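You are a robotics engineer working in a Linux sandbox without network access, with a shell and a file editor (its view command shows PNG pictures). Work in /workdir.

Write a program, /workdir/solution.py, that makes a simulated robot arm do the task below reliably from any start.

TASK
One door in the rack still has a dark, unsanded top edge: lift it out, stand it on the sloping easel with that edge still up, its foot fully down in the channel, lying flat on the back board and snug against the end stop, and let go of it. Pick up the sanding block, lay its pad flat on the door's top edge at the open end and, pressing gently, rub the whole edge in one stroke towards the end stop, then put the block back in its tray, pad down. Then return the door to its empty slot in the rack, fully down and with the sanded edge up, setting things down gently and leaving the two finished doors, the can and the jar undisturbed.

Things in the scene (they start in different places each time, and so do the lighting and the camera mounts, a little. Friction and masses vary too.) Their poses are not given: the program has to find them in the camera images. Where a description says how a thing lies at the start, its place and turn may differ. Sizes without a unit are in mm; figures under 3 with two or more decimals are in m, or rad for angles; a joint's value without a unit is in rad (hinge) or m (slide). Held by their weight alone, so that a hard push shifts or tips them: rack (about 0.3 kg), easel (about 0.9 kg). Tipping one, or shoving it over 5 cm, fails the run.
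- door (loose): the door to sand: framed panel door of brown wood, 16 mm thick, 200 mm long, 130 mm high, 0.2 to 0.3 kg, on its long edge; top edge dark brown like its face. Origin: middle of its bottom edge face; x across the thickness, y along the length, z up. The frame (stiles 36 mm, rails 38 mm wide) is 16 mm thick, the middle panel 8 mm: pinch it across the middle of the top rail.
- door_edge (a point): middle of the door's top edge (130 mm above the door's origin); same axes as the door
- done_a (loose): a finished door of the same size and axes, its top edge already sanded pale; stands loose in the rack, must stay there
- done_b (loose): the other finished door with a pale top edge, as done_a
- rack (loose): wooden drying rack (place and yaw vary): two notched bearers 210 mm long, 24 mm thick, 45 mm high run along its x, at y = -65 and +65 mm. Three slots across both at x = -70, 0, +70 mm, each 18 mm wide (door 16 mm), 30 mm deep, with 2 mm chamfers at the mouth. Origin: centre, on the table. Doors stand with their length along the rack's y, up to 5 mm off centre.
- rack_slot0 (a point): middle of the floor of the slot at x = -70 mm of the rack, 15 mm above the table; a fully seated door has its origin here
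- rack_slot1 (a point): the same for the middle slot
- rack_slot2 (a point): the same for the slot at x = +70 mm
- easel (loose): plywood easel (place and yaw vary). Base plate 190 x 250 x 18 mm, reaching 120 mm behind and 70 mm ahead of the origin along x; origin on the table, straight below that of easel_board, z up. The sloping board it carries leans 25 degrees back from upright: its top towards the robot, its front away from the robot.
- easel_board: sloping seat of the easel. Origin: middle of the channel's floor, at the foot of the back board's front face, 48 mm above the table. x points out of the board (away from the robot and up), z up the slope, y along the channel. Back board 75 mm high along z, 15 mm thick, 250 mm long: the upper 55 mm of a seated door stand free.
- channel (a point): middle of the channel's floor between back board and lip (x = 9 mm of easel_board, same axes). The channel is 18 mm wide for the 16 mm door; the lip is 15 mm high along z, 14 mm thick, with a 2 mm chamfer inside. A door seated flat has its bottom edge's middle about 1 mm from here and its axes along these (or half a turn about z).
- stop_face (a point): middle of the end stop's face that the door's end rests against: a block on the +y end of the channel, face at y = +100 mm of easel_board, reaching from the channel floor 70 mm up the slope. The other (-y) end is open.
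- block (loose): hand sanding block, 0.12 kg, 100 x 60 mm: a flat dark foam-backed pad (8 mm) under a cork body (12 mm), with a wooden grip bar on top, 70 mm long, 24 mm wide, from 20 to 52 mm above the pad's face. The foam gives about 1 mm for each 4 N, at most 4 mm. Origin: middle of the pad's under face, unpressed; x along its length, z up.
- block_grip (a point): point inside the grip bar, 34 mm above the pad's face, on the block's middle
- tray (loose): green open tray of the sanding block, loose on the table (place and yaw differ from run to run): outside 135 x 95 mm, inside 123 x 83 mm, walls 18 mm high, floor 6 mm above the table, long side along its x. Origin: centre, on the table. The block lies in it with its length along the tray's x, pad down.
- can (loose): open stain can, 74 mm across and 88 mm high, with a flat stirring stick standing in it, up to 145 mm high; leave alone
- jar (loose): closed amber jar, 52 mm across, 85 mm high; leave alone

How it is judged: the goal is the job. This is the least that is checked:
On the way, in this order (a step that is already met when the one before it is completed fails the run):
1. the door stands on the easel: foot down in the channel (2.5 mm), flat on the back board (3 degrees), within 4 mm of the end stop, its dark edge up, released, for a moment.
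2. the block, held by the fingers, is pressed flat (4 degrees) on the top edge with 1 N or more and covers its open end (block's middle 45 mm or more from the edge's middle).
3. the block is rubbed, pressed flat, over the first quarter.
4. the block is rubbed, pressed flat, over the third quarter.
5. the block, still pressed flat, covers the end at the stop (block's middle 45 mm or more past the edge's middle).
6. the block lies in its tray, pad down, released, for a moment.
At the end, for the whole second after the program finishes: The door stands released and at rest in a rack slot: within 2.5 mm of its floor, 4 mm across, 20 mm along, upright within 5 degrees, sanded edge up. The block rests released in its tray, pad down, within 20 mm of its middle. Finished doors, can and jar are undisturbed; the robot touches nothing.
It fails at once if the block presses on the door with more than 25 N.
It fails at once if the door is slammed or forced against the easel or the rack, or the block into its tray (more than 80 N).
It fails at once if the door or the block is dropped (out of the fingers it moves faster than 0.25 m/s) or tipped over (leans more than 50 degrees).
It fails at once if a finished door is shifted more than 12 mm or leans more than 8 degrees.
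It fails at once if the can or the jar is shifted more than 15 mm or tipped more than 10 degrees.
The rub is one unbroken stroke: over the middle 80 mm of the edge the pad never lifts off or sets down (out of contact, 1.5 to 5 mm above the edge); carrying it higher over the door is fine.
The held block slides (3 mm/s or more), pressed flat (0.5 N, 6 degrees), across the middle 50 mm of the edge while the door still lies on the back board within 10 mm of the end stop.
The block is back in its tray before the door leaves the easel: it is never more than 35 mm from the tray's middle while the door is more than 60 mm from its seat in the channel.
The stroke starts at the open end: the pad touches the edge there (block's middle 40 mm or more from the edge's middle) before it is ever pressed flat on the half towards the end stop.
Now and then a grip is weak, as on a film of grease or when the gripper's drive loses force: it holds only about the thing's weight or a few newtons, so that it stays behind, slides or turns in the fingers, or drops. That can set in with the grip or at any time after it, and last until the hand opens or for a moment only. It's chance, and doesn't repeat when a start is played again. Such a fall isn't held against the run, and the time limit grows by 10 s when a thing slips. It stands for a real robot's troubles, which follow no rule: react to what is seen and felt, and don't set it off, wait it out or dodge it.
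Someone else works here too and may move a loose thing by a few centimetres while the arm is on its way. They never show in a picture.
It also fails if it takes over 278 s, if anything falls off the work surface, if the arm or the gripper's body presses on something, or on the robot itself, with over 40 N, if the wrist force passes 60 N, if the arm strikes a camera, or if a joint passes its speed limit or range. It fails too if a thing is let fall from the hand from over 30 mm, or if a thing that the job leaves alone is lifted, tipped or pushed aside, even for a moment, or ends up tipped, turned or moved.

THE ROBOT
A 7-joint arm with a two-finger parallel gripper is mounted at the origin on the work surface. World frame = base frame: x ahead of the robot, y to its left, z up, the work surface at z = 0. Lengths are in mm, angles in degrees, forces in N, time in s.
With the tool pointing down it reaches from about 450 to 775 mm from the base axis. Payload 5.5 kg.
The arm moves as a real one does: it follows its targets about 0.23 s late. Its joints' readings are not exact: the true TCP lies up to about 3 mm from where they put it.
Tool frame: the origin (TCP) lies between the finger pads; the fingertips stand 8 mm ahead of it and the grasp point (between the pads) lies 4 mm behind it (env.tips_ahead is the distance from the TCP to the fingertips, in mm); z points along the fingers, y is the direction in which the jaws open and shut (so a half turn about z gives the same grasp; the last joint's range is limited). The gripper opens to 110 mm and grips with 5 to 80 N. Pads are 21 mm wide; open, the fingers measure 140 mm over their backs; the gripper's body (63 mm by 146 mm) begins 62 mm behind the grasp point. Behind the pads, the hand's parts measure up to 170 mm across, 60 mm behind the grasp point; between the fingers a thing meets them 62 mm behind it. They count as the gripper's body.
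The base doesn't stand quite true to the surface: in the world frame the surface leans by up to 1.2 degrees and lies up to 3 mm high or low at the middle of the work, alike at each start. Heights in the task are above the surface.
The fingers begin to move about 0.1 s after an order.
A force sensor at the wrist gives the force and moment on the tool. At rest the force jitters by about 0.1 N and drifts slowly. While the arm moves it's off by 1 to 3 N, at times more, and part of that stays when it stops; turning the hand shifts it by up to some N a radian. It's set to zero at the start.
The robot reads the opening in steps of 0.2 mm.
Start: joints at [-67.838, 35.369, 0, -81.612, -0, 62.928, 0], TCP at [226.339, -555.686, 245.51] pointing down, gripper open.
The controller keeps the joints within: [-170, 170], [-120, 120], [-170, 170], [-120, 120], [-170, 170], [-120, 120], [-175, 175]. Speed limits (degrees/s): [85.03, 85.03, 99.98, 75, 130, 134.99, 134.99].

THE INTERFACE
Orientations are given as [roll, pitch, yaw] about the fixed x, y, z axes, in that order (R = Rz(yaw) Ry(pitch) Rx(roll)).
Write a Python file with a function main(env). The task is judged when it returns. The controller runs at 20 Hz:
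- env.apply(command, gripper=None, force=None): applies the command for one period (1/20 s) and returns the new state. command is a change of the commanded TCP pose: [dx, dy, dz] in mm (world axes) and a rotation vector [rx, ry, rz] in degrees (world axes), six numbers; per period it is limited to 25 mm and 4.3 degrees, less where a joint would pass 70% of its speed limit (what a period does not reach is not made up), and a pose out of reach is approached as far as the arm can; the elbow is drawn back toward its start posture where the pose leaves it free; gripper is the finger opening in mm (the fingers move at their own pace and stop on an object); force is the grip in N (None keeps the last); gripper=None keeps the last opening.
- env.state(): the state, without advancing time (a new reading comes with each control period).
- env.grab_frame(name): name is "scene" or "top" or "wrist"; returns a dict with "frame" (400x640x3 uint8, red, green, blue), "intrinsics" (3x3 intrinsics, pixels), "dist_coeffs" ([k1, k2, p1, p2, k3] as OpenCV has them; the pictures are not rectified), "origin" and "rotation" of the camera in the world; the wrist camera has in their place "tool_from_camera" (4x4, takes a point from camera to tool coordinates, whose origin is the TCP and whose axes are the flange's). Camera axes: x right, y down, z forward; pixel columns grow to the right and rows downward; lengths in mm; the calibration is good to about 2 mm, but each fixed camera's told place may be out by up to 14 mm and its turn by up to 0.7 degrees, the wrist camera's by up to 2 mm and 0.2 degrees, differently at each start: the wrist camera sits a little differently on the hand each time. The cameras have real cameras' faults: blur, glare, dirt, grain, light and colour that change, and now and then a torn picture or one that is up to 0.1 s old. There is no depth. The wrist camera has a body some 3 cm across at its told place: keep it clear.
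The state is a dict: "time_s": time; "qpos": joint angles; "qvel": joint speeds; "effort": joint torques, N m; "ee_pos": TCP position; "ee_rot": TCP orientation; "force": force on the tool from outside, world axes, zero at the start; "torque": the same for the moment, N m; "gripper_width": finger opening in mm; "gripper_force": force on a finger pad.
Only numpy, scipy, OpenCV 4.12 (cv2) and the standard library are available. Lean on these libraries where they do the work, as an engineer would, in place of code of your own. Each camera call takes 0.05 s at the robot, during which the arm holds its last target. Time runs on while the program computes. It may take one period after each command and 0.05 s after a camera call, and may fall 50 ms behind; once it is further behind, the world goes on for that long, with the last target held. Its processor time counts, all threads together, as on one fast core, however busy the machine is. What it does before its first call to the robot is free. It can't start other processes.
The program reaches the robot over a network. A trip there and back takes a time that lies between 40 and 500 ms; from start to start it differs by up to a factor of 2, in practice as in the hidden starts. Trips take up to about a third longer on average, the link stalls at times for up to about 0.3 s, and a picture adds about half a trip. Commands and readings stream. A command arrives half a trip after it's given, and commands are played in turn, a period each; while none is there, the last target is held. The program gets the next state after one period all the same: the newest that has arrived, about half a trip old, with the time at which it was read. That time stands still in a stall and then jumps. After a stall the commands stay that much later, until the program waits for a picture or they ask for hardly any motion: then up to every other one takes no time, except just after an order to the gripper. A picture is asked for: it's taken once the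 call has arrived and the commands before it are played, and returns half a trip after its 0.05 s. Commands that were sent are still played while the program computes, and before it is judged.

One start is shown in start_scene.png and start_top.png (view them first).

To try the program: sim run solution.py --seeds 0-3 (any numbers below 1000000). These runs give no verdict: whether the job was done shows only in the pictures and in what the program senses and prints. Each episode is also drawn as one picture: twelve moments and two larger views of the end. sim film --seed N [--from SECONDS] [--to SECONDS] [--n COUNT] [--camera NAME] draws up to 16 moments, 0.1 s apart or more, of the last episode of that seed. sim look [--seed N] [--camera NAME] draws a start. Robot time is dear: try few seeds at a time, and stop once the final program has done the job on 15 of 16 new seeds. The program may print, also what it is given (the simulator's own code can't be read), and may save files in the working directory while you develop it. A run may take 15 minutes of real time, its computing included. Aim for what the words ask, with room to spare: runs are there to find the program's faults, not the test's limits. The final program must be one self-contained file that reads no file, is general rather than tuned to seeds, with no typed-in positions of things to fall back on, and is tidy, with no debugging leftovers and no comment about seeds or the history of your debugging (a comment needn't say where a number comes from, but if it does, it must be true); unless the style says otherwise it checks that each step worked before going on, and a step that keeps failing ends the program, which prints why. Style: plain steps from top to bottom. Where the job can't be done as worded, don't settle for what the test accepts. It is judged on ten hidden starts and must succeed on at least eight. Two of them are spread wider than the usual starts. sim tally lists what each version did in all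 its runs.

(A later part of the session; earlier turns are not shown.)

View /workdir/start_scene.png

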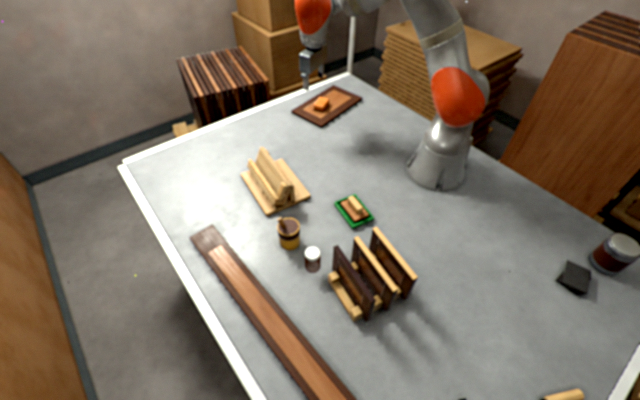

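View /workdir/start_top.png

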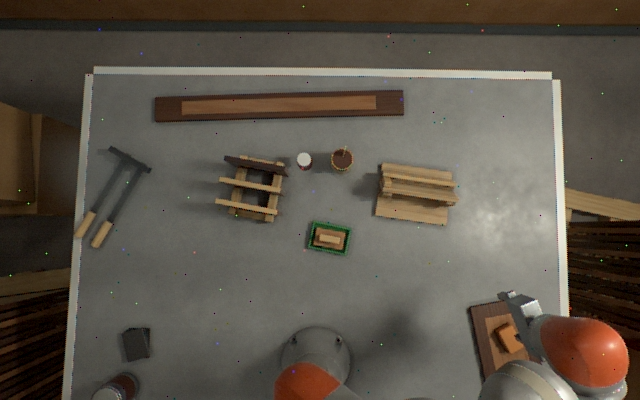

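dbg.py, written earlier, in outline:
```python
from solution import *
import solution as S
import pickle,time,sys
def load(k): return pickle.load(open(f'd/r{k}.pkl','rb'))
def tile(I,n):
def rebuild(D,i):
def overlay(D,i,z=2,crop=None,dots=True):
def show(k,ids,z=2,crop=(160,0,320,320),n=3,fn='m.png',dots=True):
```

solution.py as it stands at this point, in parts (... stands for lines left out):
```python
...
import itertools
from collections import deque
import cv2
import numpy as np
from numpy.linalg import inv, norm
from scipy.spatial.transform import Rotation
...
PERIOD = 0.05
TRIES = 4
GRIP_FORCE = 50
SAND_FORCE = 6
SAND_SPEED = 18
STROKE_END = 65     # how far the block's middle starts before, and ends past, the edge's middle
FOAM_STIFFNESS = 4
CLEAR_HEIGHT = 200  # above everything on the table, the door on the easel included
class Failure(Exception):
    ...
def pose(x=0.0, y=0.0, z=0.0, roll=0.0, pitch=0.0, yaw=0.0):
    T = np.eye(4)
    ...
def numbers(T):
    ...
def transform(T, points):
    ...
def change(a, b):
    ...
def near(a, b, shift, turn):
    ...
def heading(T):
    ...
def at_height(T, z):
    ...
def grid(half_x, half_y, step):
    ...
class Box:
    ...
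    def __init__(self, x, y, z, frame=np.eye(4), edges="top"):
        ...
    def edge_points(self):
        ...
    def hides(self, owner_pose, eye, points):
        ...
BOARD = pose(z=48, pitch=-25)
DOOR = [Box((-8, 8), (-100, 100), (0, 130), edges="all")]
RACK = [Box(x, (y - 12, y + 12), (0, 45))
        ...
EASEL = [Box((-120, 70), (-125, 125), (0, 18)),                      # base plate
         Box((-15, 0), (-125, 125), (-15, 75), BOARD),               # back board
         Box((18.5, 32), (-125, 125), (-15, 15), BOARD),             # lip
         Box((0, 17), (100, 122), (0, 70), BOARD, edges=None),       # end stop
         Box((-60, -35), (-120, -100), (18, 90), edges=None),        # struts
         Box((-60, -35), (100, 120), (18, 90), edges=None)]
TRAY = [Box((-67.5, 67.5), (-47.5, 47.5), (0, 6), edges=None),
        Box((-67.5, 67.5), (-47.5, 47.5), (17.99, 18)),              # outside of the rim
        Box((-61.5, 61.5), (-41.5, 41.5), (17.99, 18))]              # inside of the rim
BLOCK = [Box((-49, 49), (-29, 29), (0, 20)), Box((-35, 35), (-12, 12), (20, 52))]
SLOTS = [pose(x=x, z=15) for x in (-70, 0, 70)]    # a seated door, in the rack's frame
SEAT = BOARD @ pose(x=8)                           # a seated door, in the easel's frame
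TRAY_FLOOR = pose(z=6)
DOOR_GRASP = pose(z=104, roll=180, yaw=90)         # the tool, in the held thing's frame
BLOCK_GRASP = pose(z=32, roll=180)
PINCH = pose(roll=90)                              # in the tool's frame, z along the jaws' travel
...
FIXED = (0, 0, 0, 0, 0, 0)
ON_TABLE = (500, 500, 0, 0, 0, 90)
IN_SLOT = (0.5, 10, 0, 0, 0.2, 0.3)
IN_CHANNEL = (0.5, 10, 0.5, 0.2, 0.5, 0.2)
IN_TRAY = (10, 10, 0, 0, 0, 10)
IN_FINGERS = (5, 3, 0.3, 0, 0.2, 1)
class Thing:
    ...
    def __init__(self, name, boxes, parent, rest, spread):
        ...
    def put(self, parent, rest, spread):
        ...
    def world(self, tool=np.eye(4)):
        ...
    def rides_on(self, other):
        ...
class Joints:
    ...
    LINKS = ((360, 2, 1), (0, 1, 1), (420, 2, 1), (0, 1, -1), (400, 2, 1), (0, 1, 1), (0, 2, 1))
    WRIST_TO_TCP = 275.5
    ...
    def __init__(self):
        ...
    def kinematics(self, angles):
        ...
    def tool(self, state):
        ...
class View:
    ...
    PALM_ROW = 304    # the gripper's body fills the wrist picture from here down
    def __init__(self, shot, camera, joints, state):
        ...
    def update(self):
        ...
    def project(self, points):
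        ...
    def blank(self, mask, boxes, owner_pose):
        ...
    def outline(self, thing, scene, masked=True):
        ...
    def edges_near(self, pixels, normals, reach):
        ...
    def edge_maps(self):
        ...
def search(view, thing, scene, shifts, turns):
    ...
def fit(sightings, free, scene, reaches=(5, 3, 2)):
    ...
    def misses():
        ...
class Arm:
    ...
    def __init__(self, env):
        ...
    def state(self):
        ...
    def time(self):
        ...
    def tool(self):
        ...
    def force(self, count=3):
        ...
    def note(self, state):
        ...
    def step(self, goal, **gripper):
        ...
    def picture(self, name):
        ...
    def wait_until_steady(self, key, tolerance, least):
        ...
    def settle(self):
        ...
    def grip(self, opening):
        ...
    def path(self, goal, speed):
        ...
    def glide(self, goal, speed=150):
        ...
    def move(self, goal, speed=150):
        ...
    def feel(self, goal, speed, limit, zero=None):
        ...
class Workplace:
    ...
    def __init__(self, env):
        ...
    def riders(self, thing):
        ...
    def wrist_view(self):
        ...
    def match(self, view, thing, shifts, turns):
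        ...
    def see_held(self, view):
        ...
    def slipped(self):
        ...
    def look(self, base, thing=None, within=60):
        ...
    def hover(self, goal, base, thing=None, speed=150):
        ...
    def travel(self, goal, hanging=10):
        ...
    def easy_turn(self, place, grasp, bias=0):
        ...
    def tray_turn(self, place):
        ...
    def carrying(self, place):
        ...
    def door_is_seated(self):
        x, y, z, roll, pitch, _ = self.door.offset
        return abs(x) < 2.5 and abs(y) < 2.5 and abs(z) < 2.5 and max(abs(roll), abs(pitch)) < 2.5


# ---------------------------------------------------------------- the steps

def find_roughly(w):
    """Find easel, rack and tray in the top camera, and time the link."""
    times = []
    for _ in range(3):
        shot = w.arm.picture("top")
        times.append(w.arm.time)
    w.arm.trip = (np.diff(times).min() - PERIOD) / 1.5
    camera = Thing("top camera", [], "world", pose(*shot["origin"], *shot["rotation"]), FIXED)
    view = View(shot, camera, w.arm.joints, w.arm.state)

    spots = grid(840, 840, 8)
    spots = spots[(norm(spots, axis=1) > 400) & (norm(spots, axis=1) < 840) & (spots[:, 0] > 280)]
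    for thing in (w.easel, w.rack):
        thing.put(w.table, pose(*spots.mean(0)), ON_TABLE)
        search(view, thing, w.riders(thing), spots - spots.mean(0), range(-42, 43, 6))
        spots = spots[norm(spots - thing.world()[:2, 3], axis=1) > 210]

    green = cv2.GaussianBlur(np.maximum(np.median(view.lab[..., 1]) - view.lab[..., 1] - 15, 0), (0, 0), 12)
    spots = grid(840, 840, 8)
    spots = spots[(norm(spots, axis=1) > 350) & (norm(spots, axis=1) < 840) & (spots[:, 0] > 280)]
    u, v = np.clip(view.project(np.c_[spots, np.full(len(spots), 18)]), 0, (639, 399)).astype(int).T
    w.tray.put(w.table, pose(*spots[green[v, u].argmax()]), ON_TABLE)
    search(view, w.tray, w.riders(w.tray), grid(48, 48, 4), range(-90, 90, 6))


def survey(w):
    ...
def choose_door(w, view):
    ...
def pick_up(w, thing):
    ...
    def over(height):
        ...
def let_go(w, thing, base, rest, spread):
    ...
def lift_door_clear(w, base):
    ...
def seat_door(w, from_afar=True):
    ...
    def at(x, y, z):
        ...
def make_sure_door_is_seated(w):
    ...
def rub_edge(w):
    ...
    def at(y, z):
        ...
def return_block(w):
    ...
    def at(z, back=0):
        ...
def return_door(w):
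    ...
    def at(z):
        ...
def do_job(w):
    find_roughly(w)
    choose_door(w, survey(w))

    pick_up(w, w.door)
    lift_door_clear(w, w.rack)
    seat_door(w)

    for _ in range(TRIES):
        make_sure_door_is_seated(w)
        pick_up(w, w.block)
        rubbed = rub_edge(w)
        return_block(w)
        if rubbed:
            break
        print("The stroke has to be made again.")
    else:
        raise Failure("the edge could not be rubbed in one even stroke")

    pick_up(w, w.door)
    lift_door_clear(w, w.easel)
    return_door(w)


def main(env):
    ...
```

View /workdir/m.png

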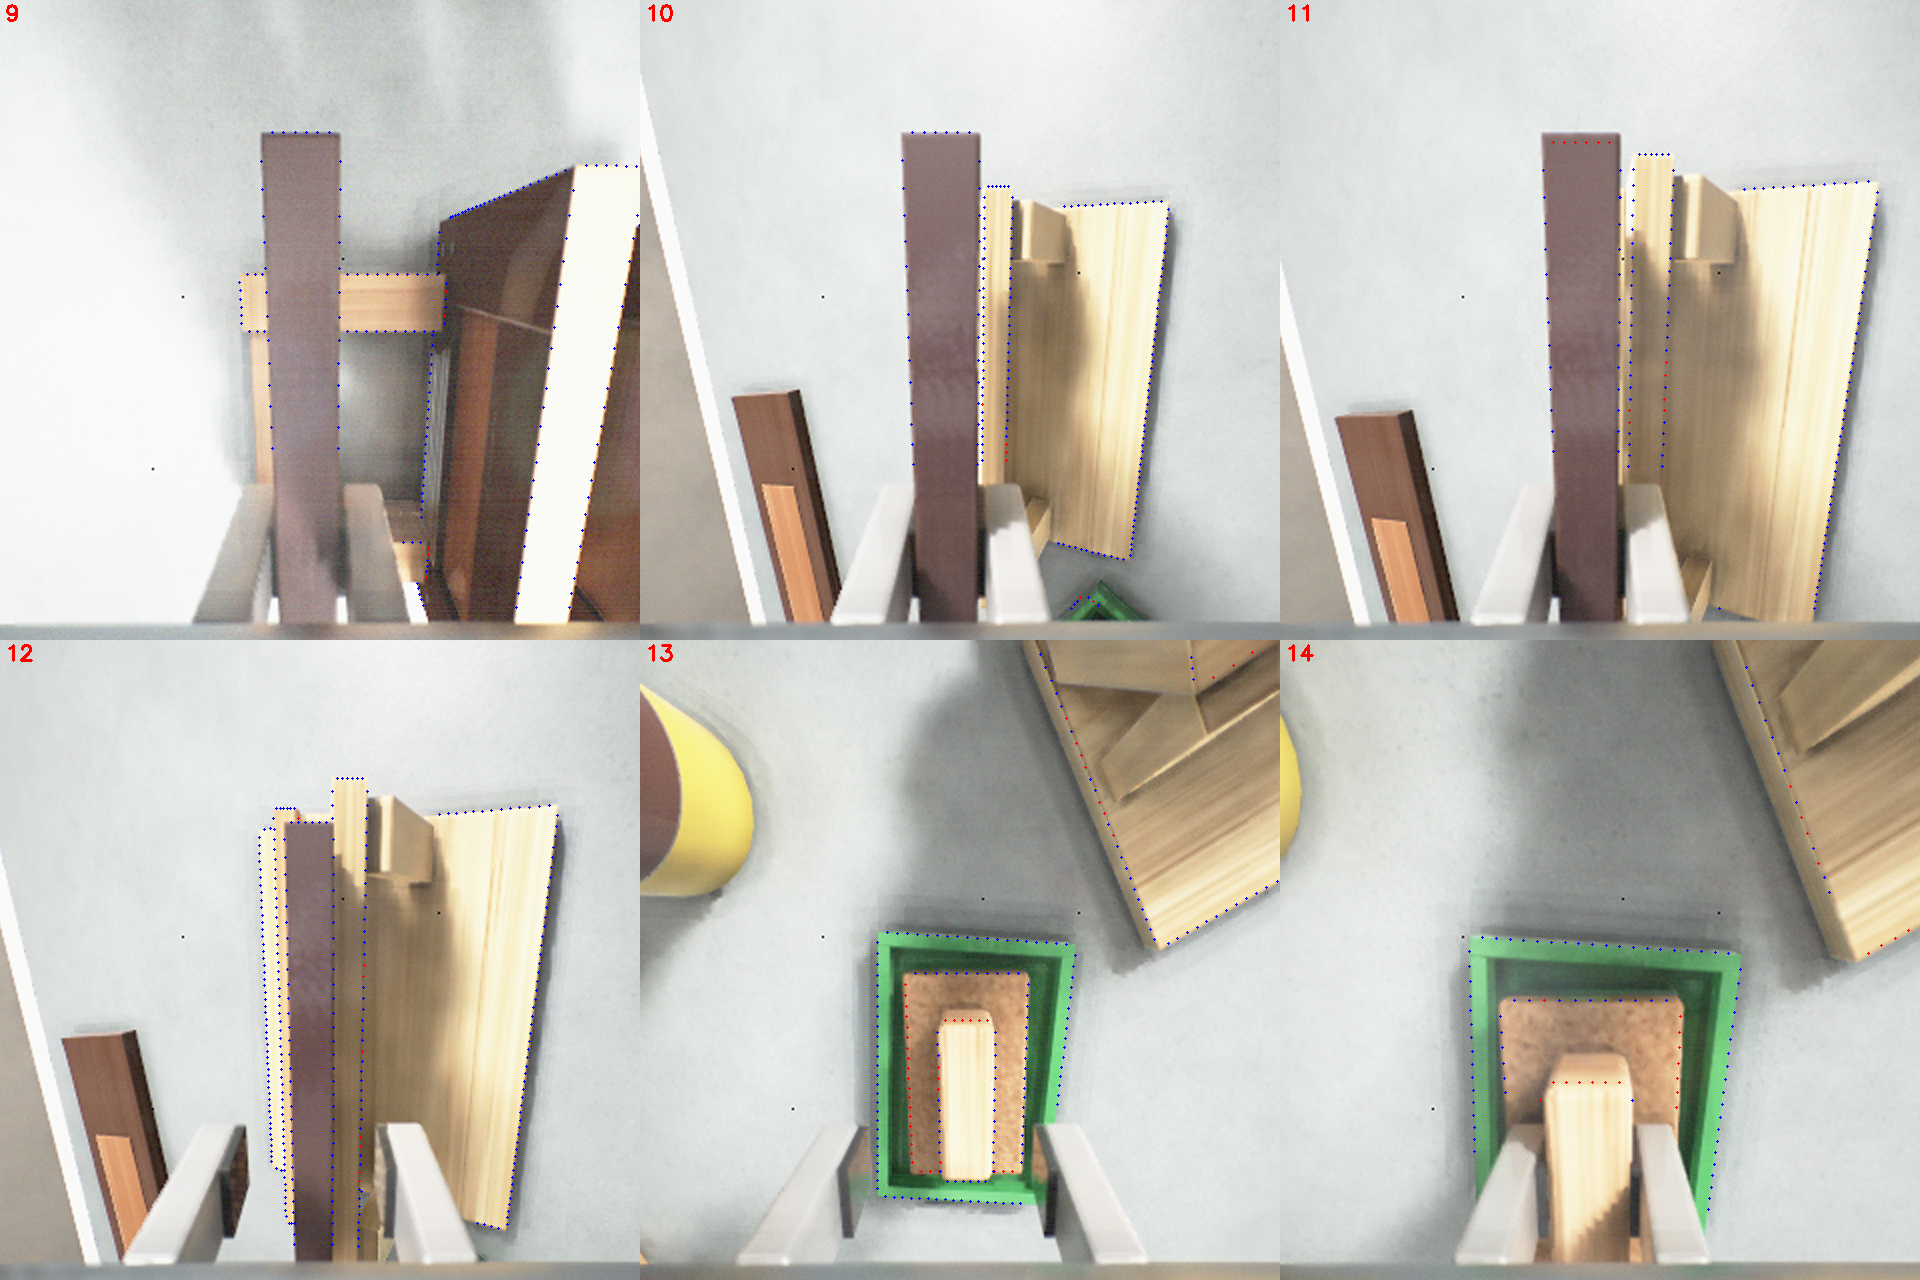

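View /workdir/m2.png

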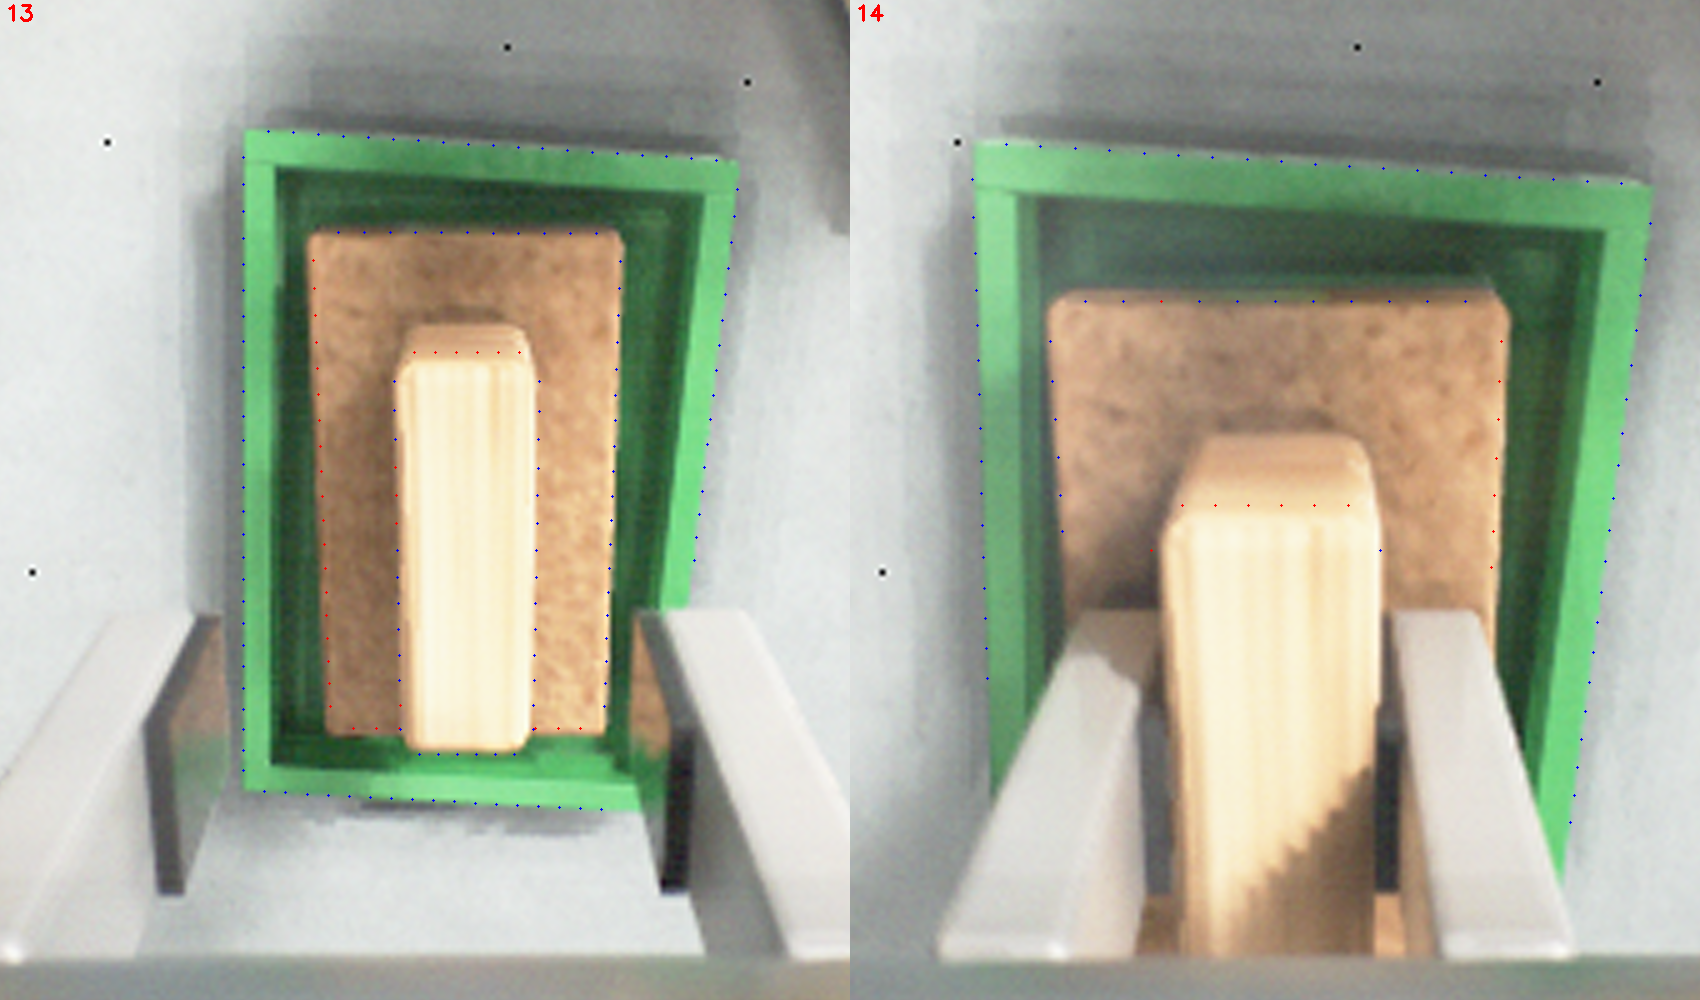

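```bash
cd /workdir; python3 -c "
from dbg import *
D=load(0)
p=None
for st,aim,k in D['log'][:620:6]:
    print(round(st['time_s'],2),numbers(aim),np.array(st['qpos']).round())
" | head -75; sed -n 1,3p d/r0.txt; python3 - <<'E'
import sys;sys.path.insert(0,'/workdir')
from dbg import *
D=load(0)
class Env:
    i=0
    def state(s): return D['shots'][max(s.i-1,0)][2]
    def grab_frame(s,n): s.i+=1; return D['shots'][s.i-1][1]
import cProfile
w=Workplace(Env()); cProfile.run('find_roughly(w)',sort='tottime')
E
```

```text
3.54 [ 226.36 -555.7   245.52  180.      0.1   112.16] [-68.  35.   0. -82.  -0.  63.  -0.]
3.84 [ 235.73 -548.73  245.31  179.4     0.4   111.4 ] [-68.  35.   0. -82.   0.  63.   0.]
4.14 [ 267.89 -524.8   244.59  177.28    1.34  108.76] [-67.  35.   0. -82.   0.  62.   1.]
4.44 [ 316.48 -488.65  243.5   173.93    2.38  104.73] [-66.  34.   1. -84.   2.  61.   4.]
4.73 [ 374.68 -445.34  242.19  169.73    3.01   99.87] [-62.  32.   2. -88.   4.  57.  10.]
5.04 [ 435.72 -399.92  240.82  165.2     2.93   94.82] [-58.  30.   3. -91.   7.  53.  19.]
5.34 [ 492.79 -357.46  239.54  160.95    2.18   90.21] [-52.  29.   4. -94.  10.  47.  28.]
5.64 [ 539.11 -322.99  238.5   157.53    1.09   86.61] [-47.  29.   5. -95.  12.  42.  37.]
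5.93 [ 567.89 -301.58  237.85  155.44    0.21   84.45] [-42.  30.   5. -96.  13.  37.  45.]
6.24 [ 573.97 -297.06  237.71  155.      0.     84.  ] [-38.  30.   6. -95.  14.  34.  51.]
6.54 [ 573.97 -297.06  237.71  155.      0.     84.  ] [-36.  31.   6. -95.  14.  33.  53.]
6.84 [ 573.97 -297.06  237.71  155.      0.     84.  ] [-36.  31.   6. -95.  14.  32.  54.]
7.13 [ 573.97 -297.06  237.71  155.      0.     84.  ] [-37.  31.   6. -95.  14.  32.  54.]
7.44 [ 573.97 -297.06  237.71  155.      0.     84.  ] [-37.  31.   7. -95.  14.  32.  54.]
7.74 [ 573.97 -297.06  237.71  155.      0.     84.  ] [-37.  31.   7. -95.  13.  32.  54.]
8.04 [ 573.97 -297.06  237.71  155.      0.     84.  ] [-37.  31.   7. -95.  13.  32.  54.]
8.33 [ 573.97 -297.06  237.71  155.      0.     84.  ] [-37.  31.   7. -95.  13.  32.  55.]
8.64 [ 573.97 -297.06  237.71  155.      0.     84.  ] [-37.  31.   7. -95.  13.  32.  55.]
8.93 [ 573.97 -297.06  237.71  155.      0.     84.  ] [-37.  31.   7. -95.  13.  32.  55.]
9.24 [ 573.97 -297.06  237.71  155.      0.     84.  ] [-37.  31.   8. -95.  13.  32.  55.]
9.54 [ 573.97 -297.06  237.71  155.      0.     84.  ] [-38.  31.   8. -95.  13.  32.  55.]
9.84 [ 573.97 -297.06  237.71  155.      0.     84.  ] [-38.  31.   8. -95.  12.  32.  55.]
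11.48 [ 573.94 -297.04  237.71  155.     -0.     84.  ] [-38.  31.   8. -95.  12.  32.  55.]
11.78 [ 578.2  -297.61  236.33  155.28    1.93   90.94] [-38.  31.   8. -95.  12.  32.  55.]
12.08 [ 588.8  -299.04  232.89  157.92    6.14  108.33] [-39.  32.  10. -94.  12.  33.  51.]
12.38 [ 602.42 -300.86  228.48  164.68    8.76  131.07] [-42.  34.  13. -91.   9.  36.  39.]
12.68 [ 615.76 -302.66  224.15  172.98    6.69  153.09] [-43.  38.  17. -84.   3.  44.  23.]
12.98 [ 625.53 -303.97  220.98  178.54    1.97  168.33] [-40.  43.  18. -74.  -4.  55.   7.]
13.28 [ 628.55 -304.37  220.    180.      0.    172.84] [-36.  48.  17. -65.  -9.  65.  -5.]
13.57 [ 628.55 -304.37  220.    180.      0.    172.84] [-34.  50.  15. -61. -12.  70. -11.]
13.88 [ 628.55 -304.37  220.    180.      0.    172.84] [-32.  51.  13. -60. -11.  71. -13.]
14.18 [ 628.55 -304.37  220.    180.      0.    172.84] [-32.  50.  12. -60. -10.  71. -14.]
14.48 [ 628.55 -304.37  220.    180.      0.    172.84] [-31.  50.  10. -60.  -8.  71. -14.]
14.78 [ 628.55 -304.37  220.    180.      0.    172.84] [-30.  50.   9. -60.  -7.  71. -15.]
15.08 [ 628.55 -304.37  220.    180.      0.    172.84] [-30.  50.   8. -60.  -7.  71. -15.]
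15.38 [ 628.55 -304.37  220.    180.      0.    172.84] [-29.  50.   7. -60.  -6.  70. -16.]
15.68 [ 628.55 -304.37  220.    180.      0.    172.84] [-29.  50.   6. -60.  -5.  70. -16.]
15.98 [ 628.55 -304.37  220.    180.      0.    172.84] [-29.  50.   6. -60.  -5.  70. -16.]
16.28 [ 628.55 -304.37  220.    180.      0.    172.84] [-28.  50.   5. -60.  -4.  70. -17.]
16.58 [ 628.55 -304.37  220.    180.      0.    172.84] [-28.  50.   4. -60.  -4.  70. -17.]
16.88 [ 628.55 -304.37  220.    180.      0.    172.84] [-28.  50.   4. -60.  -3.  70. -17.]
17.18 [ 628.55 -304.37  220.    180.      0.    172.84] [-28.  50.   3. -60.  -3.  70. -17.]
17.98 [ 628.01 -304.37  220.    180.      0.    177.83] [-27.  50.   3. -60.  -2.  70. -17.]
18.28 [ 626.2  -304.37  220.    180.      0.   -166.06] [-27.  50.   3. -60.  -3.  70. -20.]
18.58 [ 623.71 -304.37  220.    180.      0.   -144.05] [-29.  50.   5. -60.  -4.  70. -32.]
18.88 [ 621.18 -304.37  220.    180.      0.   -121.58] [-30.  50.   9. -61.  -7.  70. -51.]
19.18 [ 619.21 -304.36  220.   -180.      0.   -104.11] [-32.  50.  12. -61. -10.  70. -72.]
19.48 [ 618.41 -304.36  220.   -180.      0.    -97.07] [-33.  50.  14. -62. -11.  70. -90.]
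19.78 [ 618.41 -304.36  220.   -180.      0.    -97.07] [ -34.   49.   15.  -62.  -12.   70. -101.]
20.08 [ 618.41 -304.36  220.   -180.      0.    -97.07] [ -33.   49.   13.  -62.  -11.   70. -103.]
20.38 [ 618.41 -304.36  220.   -180.      0.    -97.07] [ -32.   49.   12.  -62.  -10.   70. -104.]
20.68 [ 618.41 -304.36  220.   -180.      0.    -97.07] [ -32.   49.   11.  -62.   -8.   70. -105.]
20.98 [ 618.41 -304.36  220.   -180.      0.    -97.07] [ -31.   49.    9.  -62.   -7.   69. -105.]
21.28 [ 618.41 -304.36  220.   -180.      0.    -97.07] [ -30.   49.    8.  -62.   -7.   69. -106.]
21.58 [ 618.41 -304.36  220.   -180.      0.    -97.07] [ -30.   49.    7.  -62.   -6.   69. -106.]
21.88 [ 618.41 -304.36  220.   -180.      0.    -97.07] [ -30.   49.    6.  -62.   -5.   69. -106.]
22.18 [ 618.41 -304.36  220.   -180.      0.    -97.07] [ -29.   49.    6.  -62.   -5.   69. -107.]
22.48 [ 618.41 -304.36  220.   -180.      0.    -97.07] [ -29.   49.    5.  -62.   -4.   69. -107.]
22.78 [ 618.41 -304.36  220.   -180.      0.    -97.07] [ -28.   49.    4.  -62.   -4.   69. -107.]
23.08 [ 618.41 -304.36  220.   -180.      0.    -97.07] [ -28.   49.    4.  -62.   -3.   69. -107.]
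23.38 [ 618.41 -304.36  220.   -180.      0.    -97.07] [ -28.   49.    3.  -62.   -3.   69. -108.]
24.37 [ 617.56 -298.68  220.21 -180.     -0.    -98.02] [ -28.   49.    3.  -62.   -2.   69. -108.]
24.67 [ 613.43 -271.    221.18 -180.     -0.   -102.62] [ -27.   48.    3.  -63.   -2.   69. -107.]
24.97 [ 606.5  -224.53  222.81 -180.     -0.   -110.36] [ -25.   47.    2.  -66.   -1.   68. -103.]
25.27 [ 597.46 -163.95  224.93 -180.     -0.   -120.45] [-22.  44.   0. -71.  -0.  66. -94.]
25.56 [ 587.02  -93.98  227.38 -180.     -0.   -132.1 ] [-16.  40.  -1. -76.   1.  63. -81.]
25.87 [ 575.88  -19.3   230.   -180.     -0.   -144.53] [ -9.  37.  -3. -82.   2.  61. -65.]
26.17 [ 564.74   55.37  232.62 -180.     -0.   -156.97] [ -1.  34.  -5. -86.   3.  60. -47.]
26.47 [ 554.29  125.35  235.08 -180.      0.   -168.62] [  7.  33.  -6. -88.   4.  59. -27.]
26.77 [ 545.26  185.92  237.2  -180.      0.   -178.71] [ 15.  33.  -7. -89.   5.  59.  -9.]
26.92 [ 538.32  232.4   238.83 -180.      0.    173.56] [ 19.  33.  -8. -88.   5.  60.   0.]
27.37 [ 534.19  260.08  239.8  -180.      0.    168.95] [ 26.  34.  -8. -86.   5.  61.  17.]
27.66 [533.34 265.76 240.   180.     0.   168.  ] [ 29.  34.  -9. -85.   6.  61.  26.]
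27.97 [533.34 265.76 240.   180.     0.   168.  ] [ 31.  35.  -8. -83.   5.  62.  33.]
28.27 [533.34 265.76 240.   180.     0.   168.  ] [ 31.  35.  -8. -83.   5.  62.  35.]
   0.0 >> find_roughly
   1.0 >> survey
  10.5   match 3 easel 0.98 [-1.53 -1.62 -1.16] 2.60s
         68594 function calls (67524 primitive calls) in 8.881 seconds

   Ordered by: internal time

   ncalls  tottime  percall  cumtime  percall filename:lineno(function)
        3    7.332    2.444    8.646    2.882 solution.py:271(search)
      131    0.833    0.006    0.833    0.006 {built-in method numpy.array}
        1    0.149    0.149    0.149    0.149 {cvtColor}
     2659    0.080    0.000    0.080    0.000 {method 'reduce' of 'numpy.ufunc' objects}
      121    0.076    0.001    0.076    0.001 _methods.py:98(_clip)
     1631    0.069    0.000    0.069    0.000 {method 'astype' of 'numpy.ndarray' objects}
     1050    0.040    0.000    0.117    0.000 solution.py:100(hides)
     1715    0.032    0.000    0.048    0.000 solution.py:33(pose)
        3    0.028    0.009    0.865    0.288 solution.py:258(edge_maps)
      135    0.027    0.000    0.246    0.002 solution.py:226(outline)
     2641    0.024    0.000    0.024    0.000 solution.py:46(transform)
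       14    0.022    0.002    0.022    0.002 {GaussianBlur}
     1328    0.018    0.000    0.037    0.000 _linalg.py:557(inv)
 1691/651    0.017    0.000    0.066    0.000 solution.py:153(world)
      271    0.010    0.000    0.023    0.000 solution.py:216(project)
        3    0.010    0.003    0.031    0.010 solution.py:70(grid)
        1    0.009    0.009    0.182    0.182 solution.py:194(__init__)
     1731    0.008    0.000    0.010    0.000 _twodim_base_impl.py:176(eye)
        1    0.006    0.006    8.880    8.880 solution.py:538(find_roughly)
      200    0.005    0.000    0.041    0.000 _methods.py:117(_mean)
        3    0.005    0.002    0.005    0.002 {transform}
        1    0.004    0.004    0.004    0.004 {undistort}
        4    0.004    0.001    0.009    0.002 solution.py:262(<genexpr>)
      136    0.004    0.000    0.018    0.000 _function_base_impl.py:4025(_median)
      136    0.004    0.000    0.004    0.000 {method 'partition' of 'numpy.ndarray' objects}
      141    0.003    0.000    0.009    0.000 _linalg.py:2623(norm)
     1328    0.003    0.000    0.006    0.000 _linalg.py:207(_commonType)
       61    0.003    0.000    0.004    0.000 function_base.py:26(linspace)
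      200    0.002    0.000    0.003    0.000 _methods.py:75(_count_reduce_items)
     4068    0.002    0.000    0.002    0.000 {built-in method builtins.isinstance}
     1737    0.002    0.000    0.002    0.000 {built-in method numpy.zeros}
     1328    0.002    0.000    0.005    0.000 _ufunc_config.py:448(__enter__)
        2    0.002    0.001    0.002    0.001 {Sobel}
        1    0.002    0.002    0.002    0.002 {absdiff}
     1228    0.002    0.000    0.003    0.000 __init__.py:330(_compile)
     1328    0.002    0.000    0.002    0.000 _linalg.py:182(_makearray)
     4936    0.002    0.000    0.002    0.000 {built-in method builtins.issubclass}
     1228    0.002    0.000    0.002    0.000 {method 'match' of 're.Pattern' objects}
     1228    0.002    0.000    0.006    0.000 __init__.py:164(match)
      136    0.002    0.000    0.004    0.000 _utils_impl.py:650(_median_nancheck)
     1328    0.001    0.000    0.001    0.000 _linalg.py:256(_assert_stacked_square)
      121    0.001    0.000    0.078    0.001 fromnumeric.py:2241(clip)
     1328    0.001    0.000    0.001    0.000 {built-in method numpy._core._multiarray_umath._make_extobj}
     1131    0.001    0.000    0.029    0.000 {method 'max' of 'numpy.ndarray' objects}
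     1328    0.001    0.000    0.001    0.000 {method 'set' of '_contextvars.ContextVar' objects}
       21    0.001    0.000    0.002    0.000 _index_tricks_impl.py:344(__getitem__)
      121    0.001    0.000    0.002    0.000 shape_base.py:220(vstack)
     1051    0.001    0.000    0.016    0.000 {method 'min' of 'numpy.ndarray' objects}
     2656    0.001    0.000    0.002    0.000 _linalg.py:187(isComplexType)
     1328    0.001    0.000    0.001    0.000 {method 'reset' of '_contextvars.ContextVar' objects}
      136    0.001    0.000    0.020    0.000 _function_base_impl.py:3857(_ureduce)
     1328    0.001    0.000    0.002    0.000 _ufunc_config.py:464(__exit__)
      137    0.001    0.000    0.002    0.000 numerictypes.py:475(issubdtype)
     1328    0.001    0.000    0.001    0.000 {method '__array_wrap__' of 'numpy.ndarray' objects}
      136    0.001    0.000    0.002    0.000 {method 'any' of 'numpy.generic' objects}
     1328    0.001    0.000    0.001    0.000 _linalg.py:201(_realType)
     1509    0.001    0.000    0.001    0.000 {built-in method builtins.getattr}
     3523    0.001    0.000    0.001    0.000 {built-in method _operator.index}
     1131    0.001    0.000    0.028    0.000 _methods.py:41(_amax)
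        1    0.001    0.001    0.001    0.001 {medianBlur}
     1600    0.001    0.000    0.001    0.000 {method 'get' of 'dict' objects}
      136    0.001    0.000    0.004    0.000 fromnumeric.py:3735(mean)
      181    0.001    0.000    0.078    0.000 fromnumeric.py:51(_wrapfunc)
      136    0.001    0.000    0.001    0.000 {method 'flatten' of 'numpy.ndarray' objects}
       14    0.001    0.000    0.001    0.000 {Rodrigues}
       64    0.001    0.000    0.039    0.001 {method 'mean' of 'numpy.ndarray' objects}
      136    0.001    0.000    0.020    0.000 _function_base_impl.py:3936(median)
      121    0.001    0.000    0.076    0.001 {method 'clip' of 'numpy.ndarray' objects}
      136    0.001    0.000    0.001    0.000 {method 'take' of 'numpy.ndarray' objects}
       67    0.000    0.000    0.000    0.000 {built-in method numpy.arange}
      274    0.000    0.000    0.001    0.000 numerictypes.py:293(issubclass_)
     1051    0.000    0.000    0.015    0.000 _methods.py:45(_amin)
       60    0.000    0.000    0.000    0.000 {method 'round' of 'numpy.ndarray' objects}
        1    0.000    0.000    8.881    8.881 <string>:1(<module>)
     1328    0.000    0.000    0.000    0.000 _ufunc_config.py:438(__init__)
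      121    0.000    0.000    0.001    0.000 shape_base.py:80(atleast_2d)
     1470    0.000    0.000    0.000    0.000 {built-in method numpy.asarray}
      136    0.000    0.000    0.005    0.000 fromnumeric.py:757(partition)
     1328    0.000    0.000    0.000    0.000 _linalg.py:553(_unary_dispatcher)
      257    0.000    0.000    0.000    0.000 {built-in method builtins.hasattr}
      880    0.000    0.000    0.000    0.000 {built-in method numpy.asanyarray}
      615    0.000    0.000    0.000    0.000 {method 'append' of 'list' objects}
        2    0.000    0.000    0.001    0.001 solution.py:174(kinematics)
      136    0.000    0.000    0.000    0.000 core.py:6686(isMaskedArray)
      141    0.000    0.000    0.000    0.000 {method 'conj' of 'numpy.ndarray' objects}
       61    0.000    0.000    0.000    0.000 {method 'reshape' of 'numpy.ndarray' objects}
      201    0.000    0.000    0.000    0.000 {built-in method numpy.lib.array_utils.normalize_axis_index}
       60    0.000    0.000    0.001    0.000 fromnumeric.py:3618(round)
      121    0.000    0.000    0.000    0.000 fromnumeric.py:2236(_clip_dispatcher)
      345    0.000    0.000    0.000    0.000 {built-in method builtins.len}
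      121    0.000    0.000    0.000    0.000 shape_base.py:216(_vhstack_dispatcher)
      121    0.000    0.000    0.000    0.000 shape_base.py:208(_arrays_for_stack_dispatcher)
       21    0.000    0.000    0.000    0.000 {method 'argmax' of 'numpy.ndarray' objects}
        3    0.000    0.000    0.000    0.000 {method 'copy' of 'numpy.ndarray' objects}
        1    0.000    0.000    0.000    0.000 _function_base_impl.py:1391(diff)
      136    0.000    0.000    0.001    0.000 _methods.py:57(_any)
       61    0.000    0.000    0.000    0.000 {method 'result_type' of 'numpy._core._multiarray_umath._array_converter' objects}
        1    0.000    0.000    8.881    8.881 {built-in method builtins.exec}
       83    0.000    0.000    0.000    0.000 fromnumeric.py:3523(ndim)
        3    0.000    0.000    0.000    0.000 numeric.py:171(ones)
       61    0.000    0.000    0.000    0.000 numeric.py:1964(isscalar)
       61    0.000    0.000    0.000    0.000 {method 'as_arrays' of 'numpy._core._multiarray_umath._array_converter' objects}
       61    0.000    0.000    0.000    0.000 {method 'wrap' of 'numpy._core._multiarray_umath._array_converter' objects}
        4    0.000    0.000    0.000    0.000 {built-in method numpy.empty}
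      136    0.000    0.000    0.000    0.000 fromnumeric.py:3730(_mean_dispatcher)
      142    0.000    0.000    0.000    0.000 multiarray.py:188(concatenate)
      141    0.000    0.000    0.000    0.000 _linalg.py:2619(_norm_dispatcher)
      136    0.000    0.000    0.000    0.000 _function_base_impl.py:3931(_median_dispatcher)
      136    0.000    0.000    0.000    0.000 fromnumeric.py:753(_partition_dispatcher)
    58/28    0.000    0.000    0.000    0.000 solution.py:160(rides_on)
        1    0.000    0.000    0.000    0.000 {method 'disable' of '_lsprof.Profiler' objects}
        1    0.000    0.000    0.001    0.001 solution.py:182(tool)
       83    0.000    0.000    0.000    0.000 fromnumeric.py:3519(_ndim_dispatcher)
        3    0.000    0.000    0.000    0.000 solution.py:454(riders)
      121    0.000    0.000    0.000    0.000 shape_base.py:76(_atleast_2d_dispatcher)
        1    0.000    0.000    0.000    0.000 numeric.py:324(full)
       61    0.000    0.000    0.000    0.000 function_base.py:21(_linspace_dispatcher)
       60    0.000    0.000    0.000    0.000 fromnumeric.py:3614(_round_dispatcher)
        3    0.000    0.000    0.002    0.001 solution.py:261(<genexpr>)
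        4    0.000    0.000    0.000    0.000 solution.py:150(put)
        1    0.000    0.000    0.001    0.001 solution.py:212(update)
        3    0.000    0.000    0.000    0.000 solution.py:372(picture)
        3    0.000    0.000    0.000    0.000 solution.py:364(note)
        1    0.000    0.000    0.000    0.000 solution.py:145(__init__)
        3    0.000    0.000    0.000    0.000 <stdin>:7(grab_frame)
        3    0.000    0.000    0.000    0.000 <stdin>:6(state)
        7    0.000    0.000    0.000    0.000 solution.py:350(state)
        6    0.000    0.000    0.000    0.000 solution.py:354(time)
       21    0.000    0.000    0.000    0.000 multiarray.py:698(result_type)
        4    0.000    0.000    0.000    0.000 multiarray.py:1106(copyto)
        1    0.000    0.000    0.000    0.000 {method 'transpose' of 'numpy.ndarray' objects}
        1    0.000    0.000    0.000    0.000 multiarray.py:391(where)
        3    0.000    0.000    0.000    0.000 {built-in method builtins.max}
        2    0.000    0.000    0.000    0.000 {method 'append' of 'collections.deque' objects}
        1    0.000    0.000    0.000    0.000 _function_base_impl.py:1387(_diff_dispatcher)


Exception ignored on flushing sys.stdout:
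BrokenPipeError: [Errno 32] Broken pipe
```

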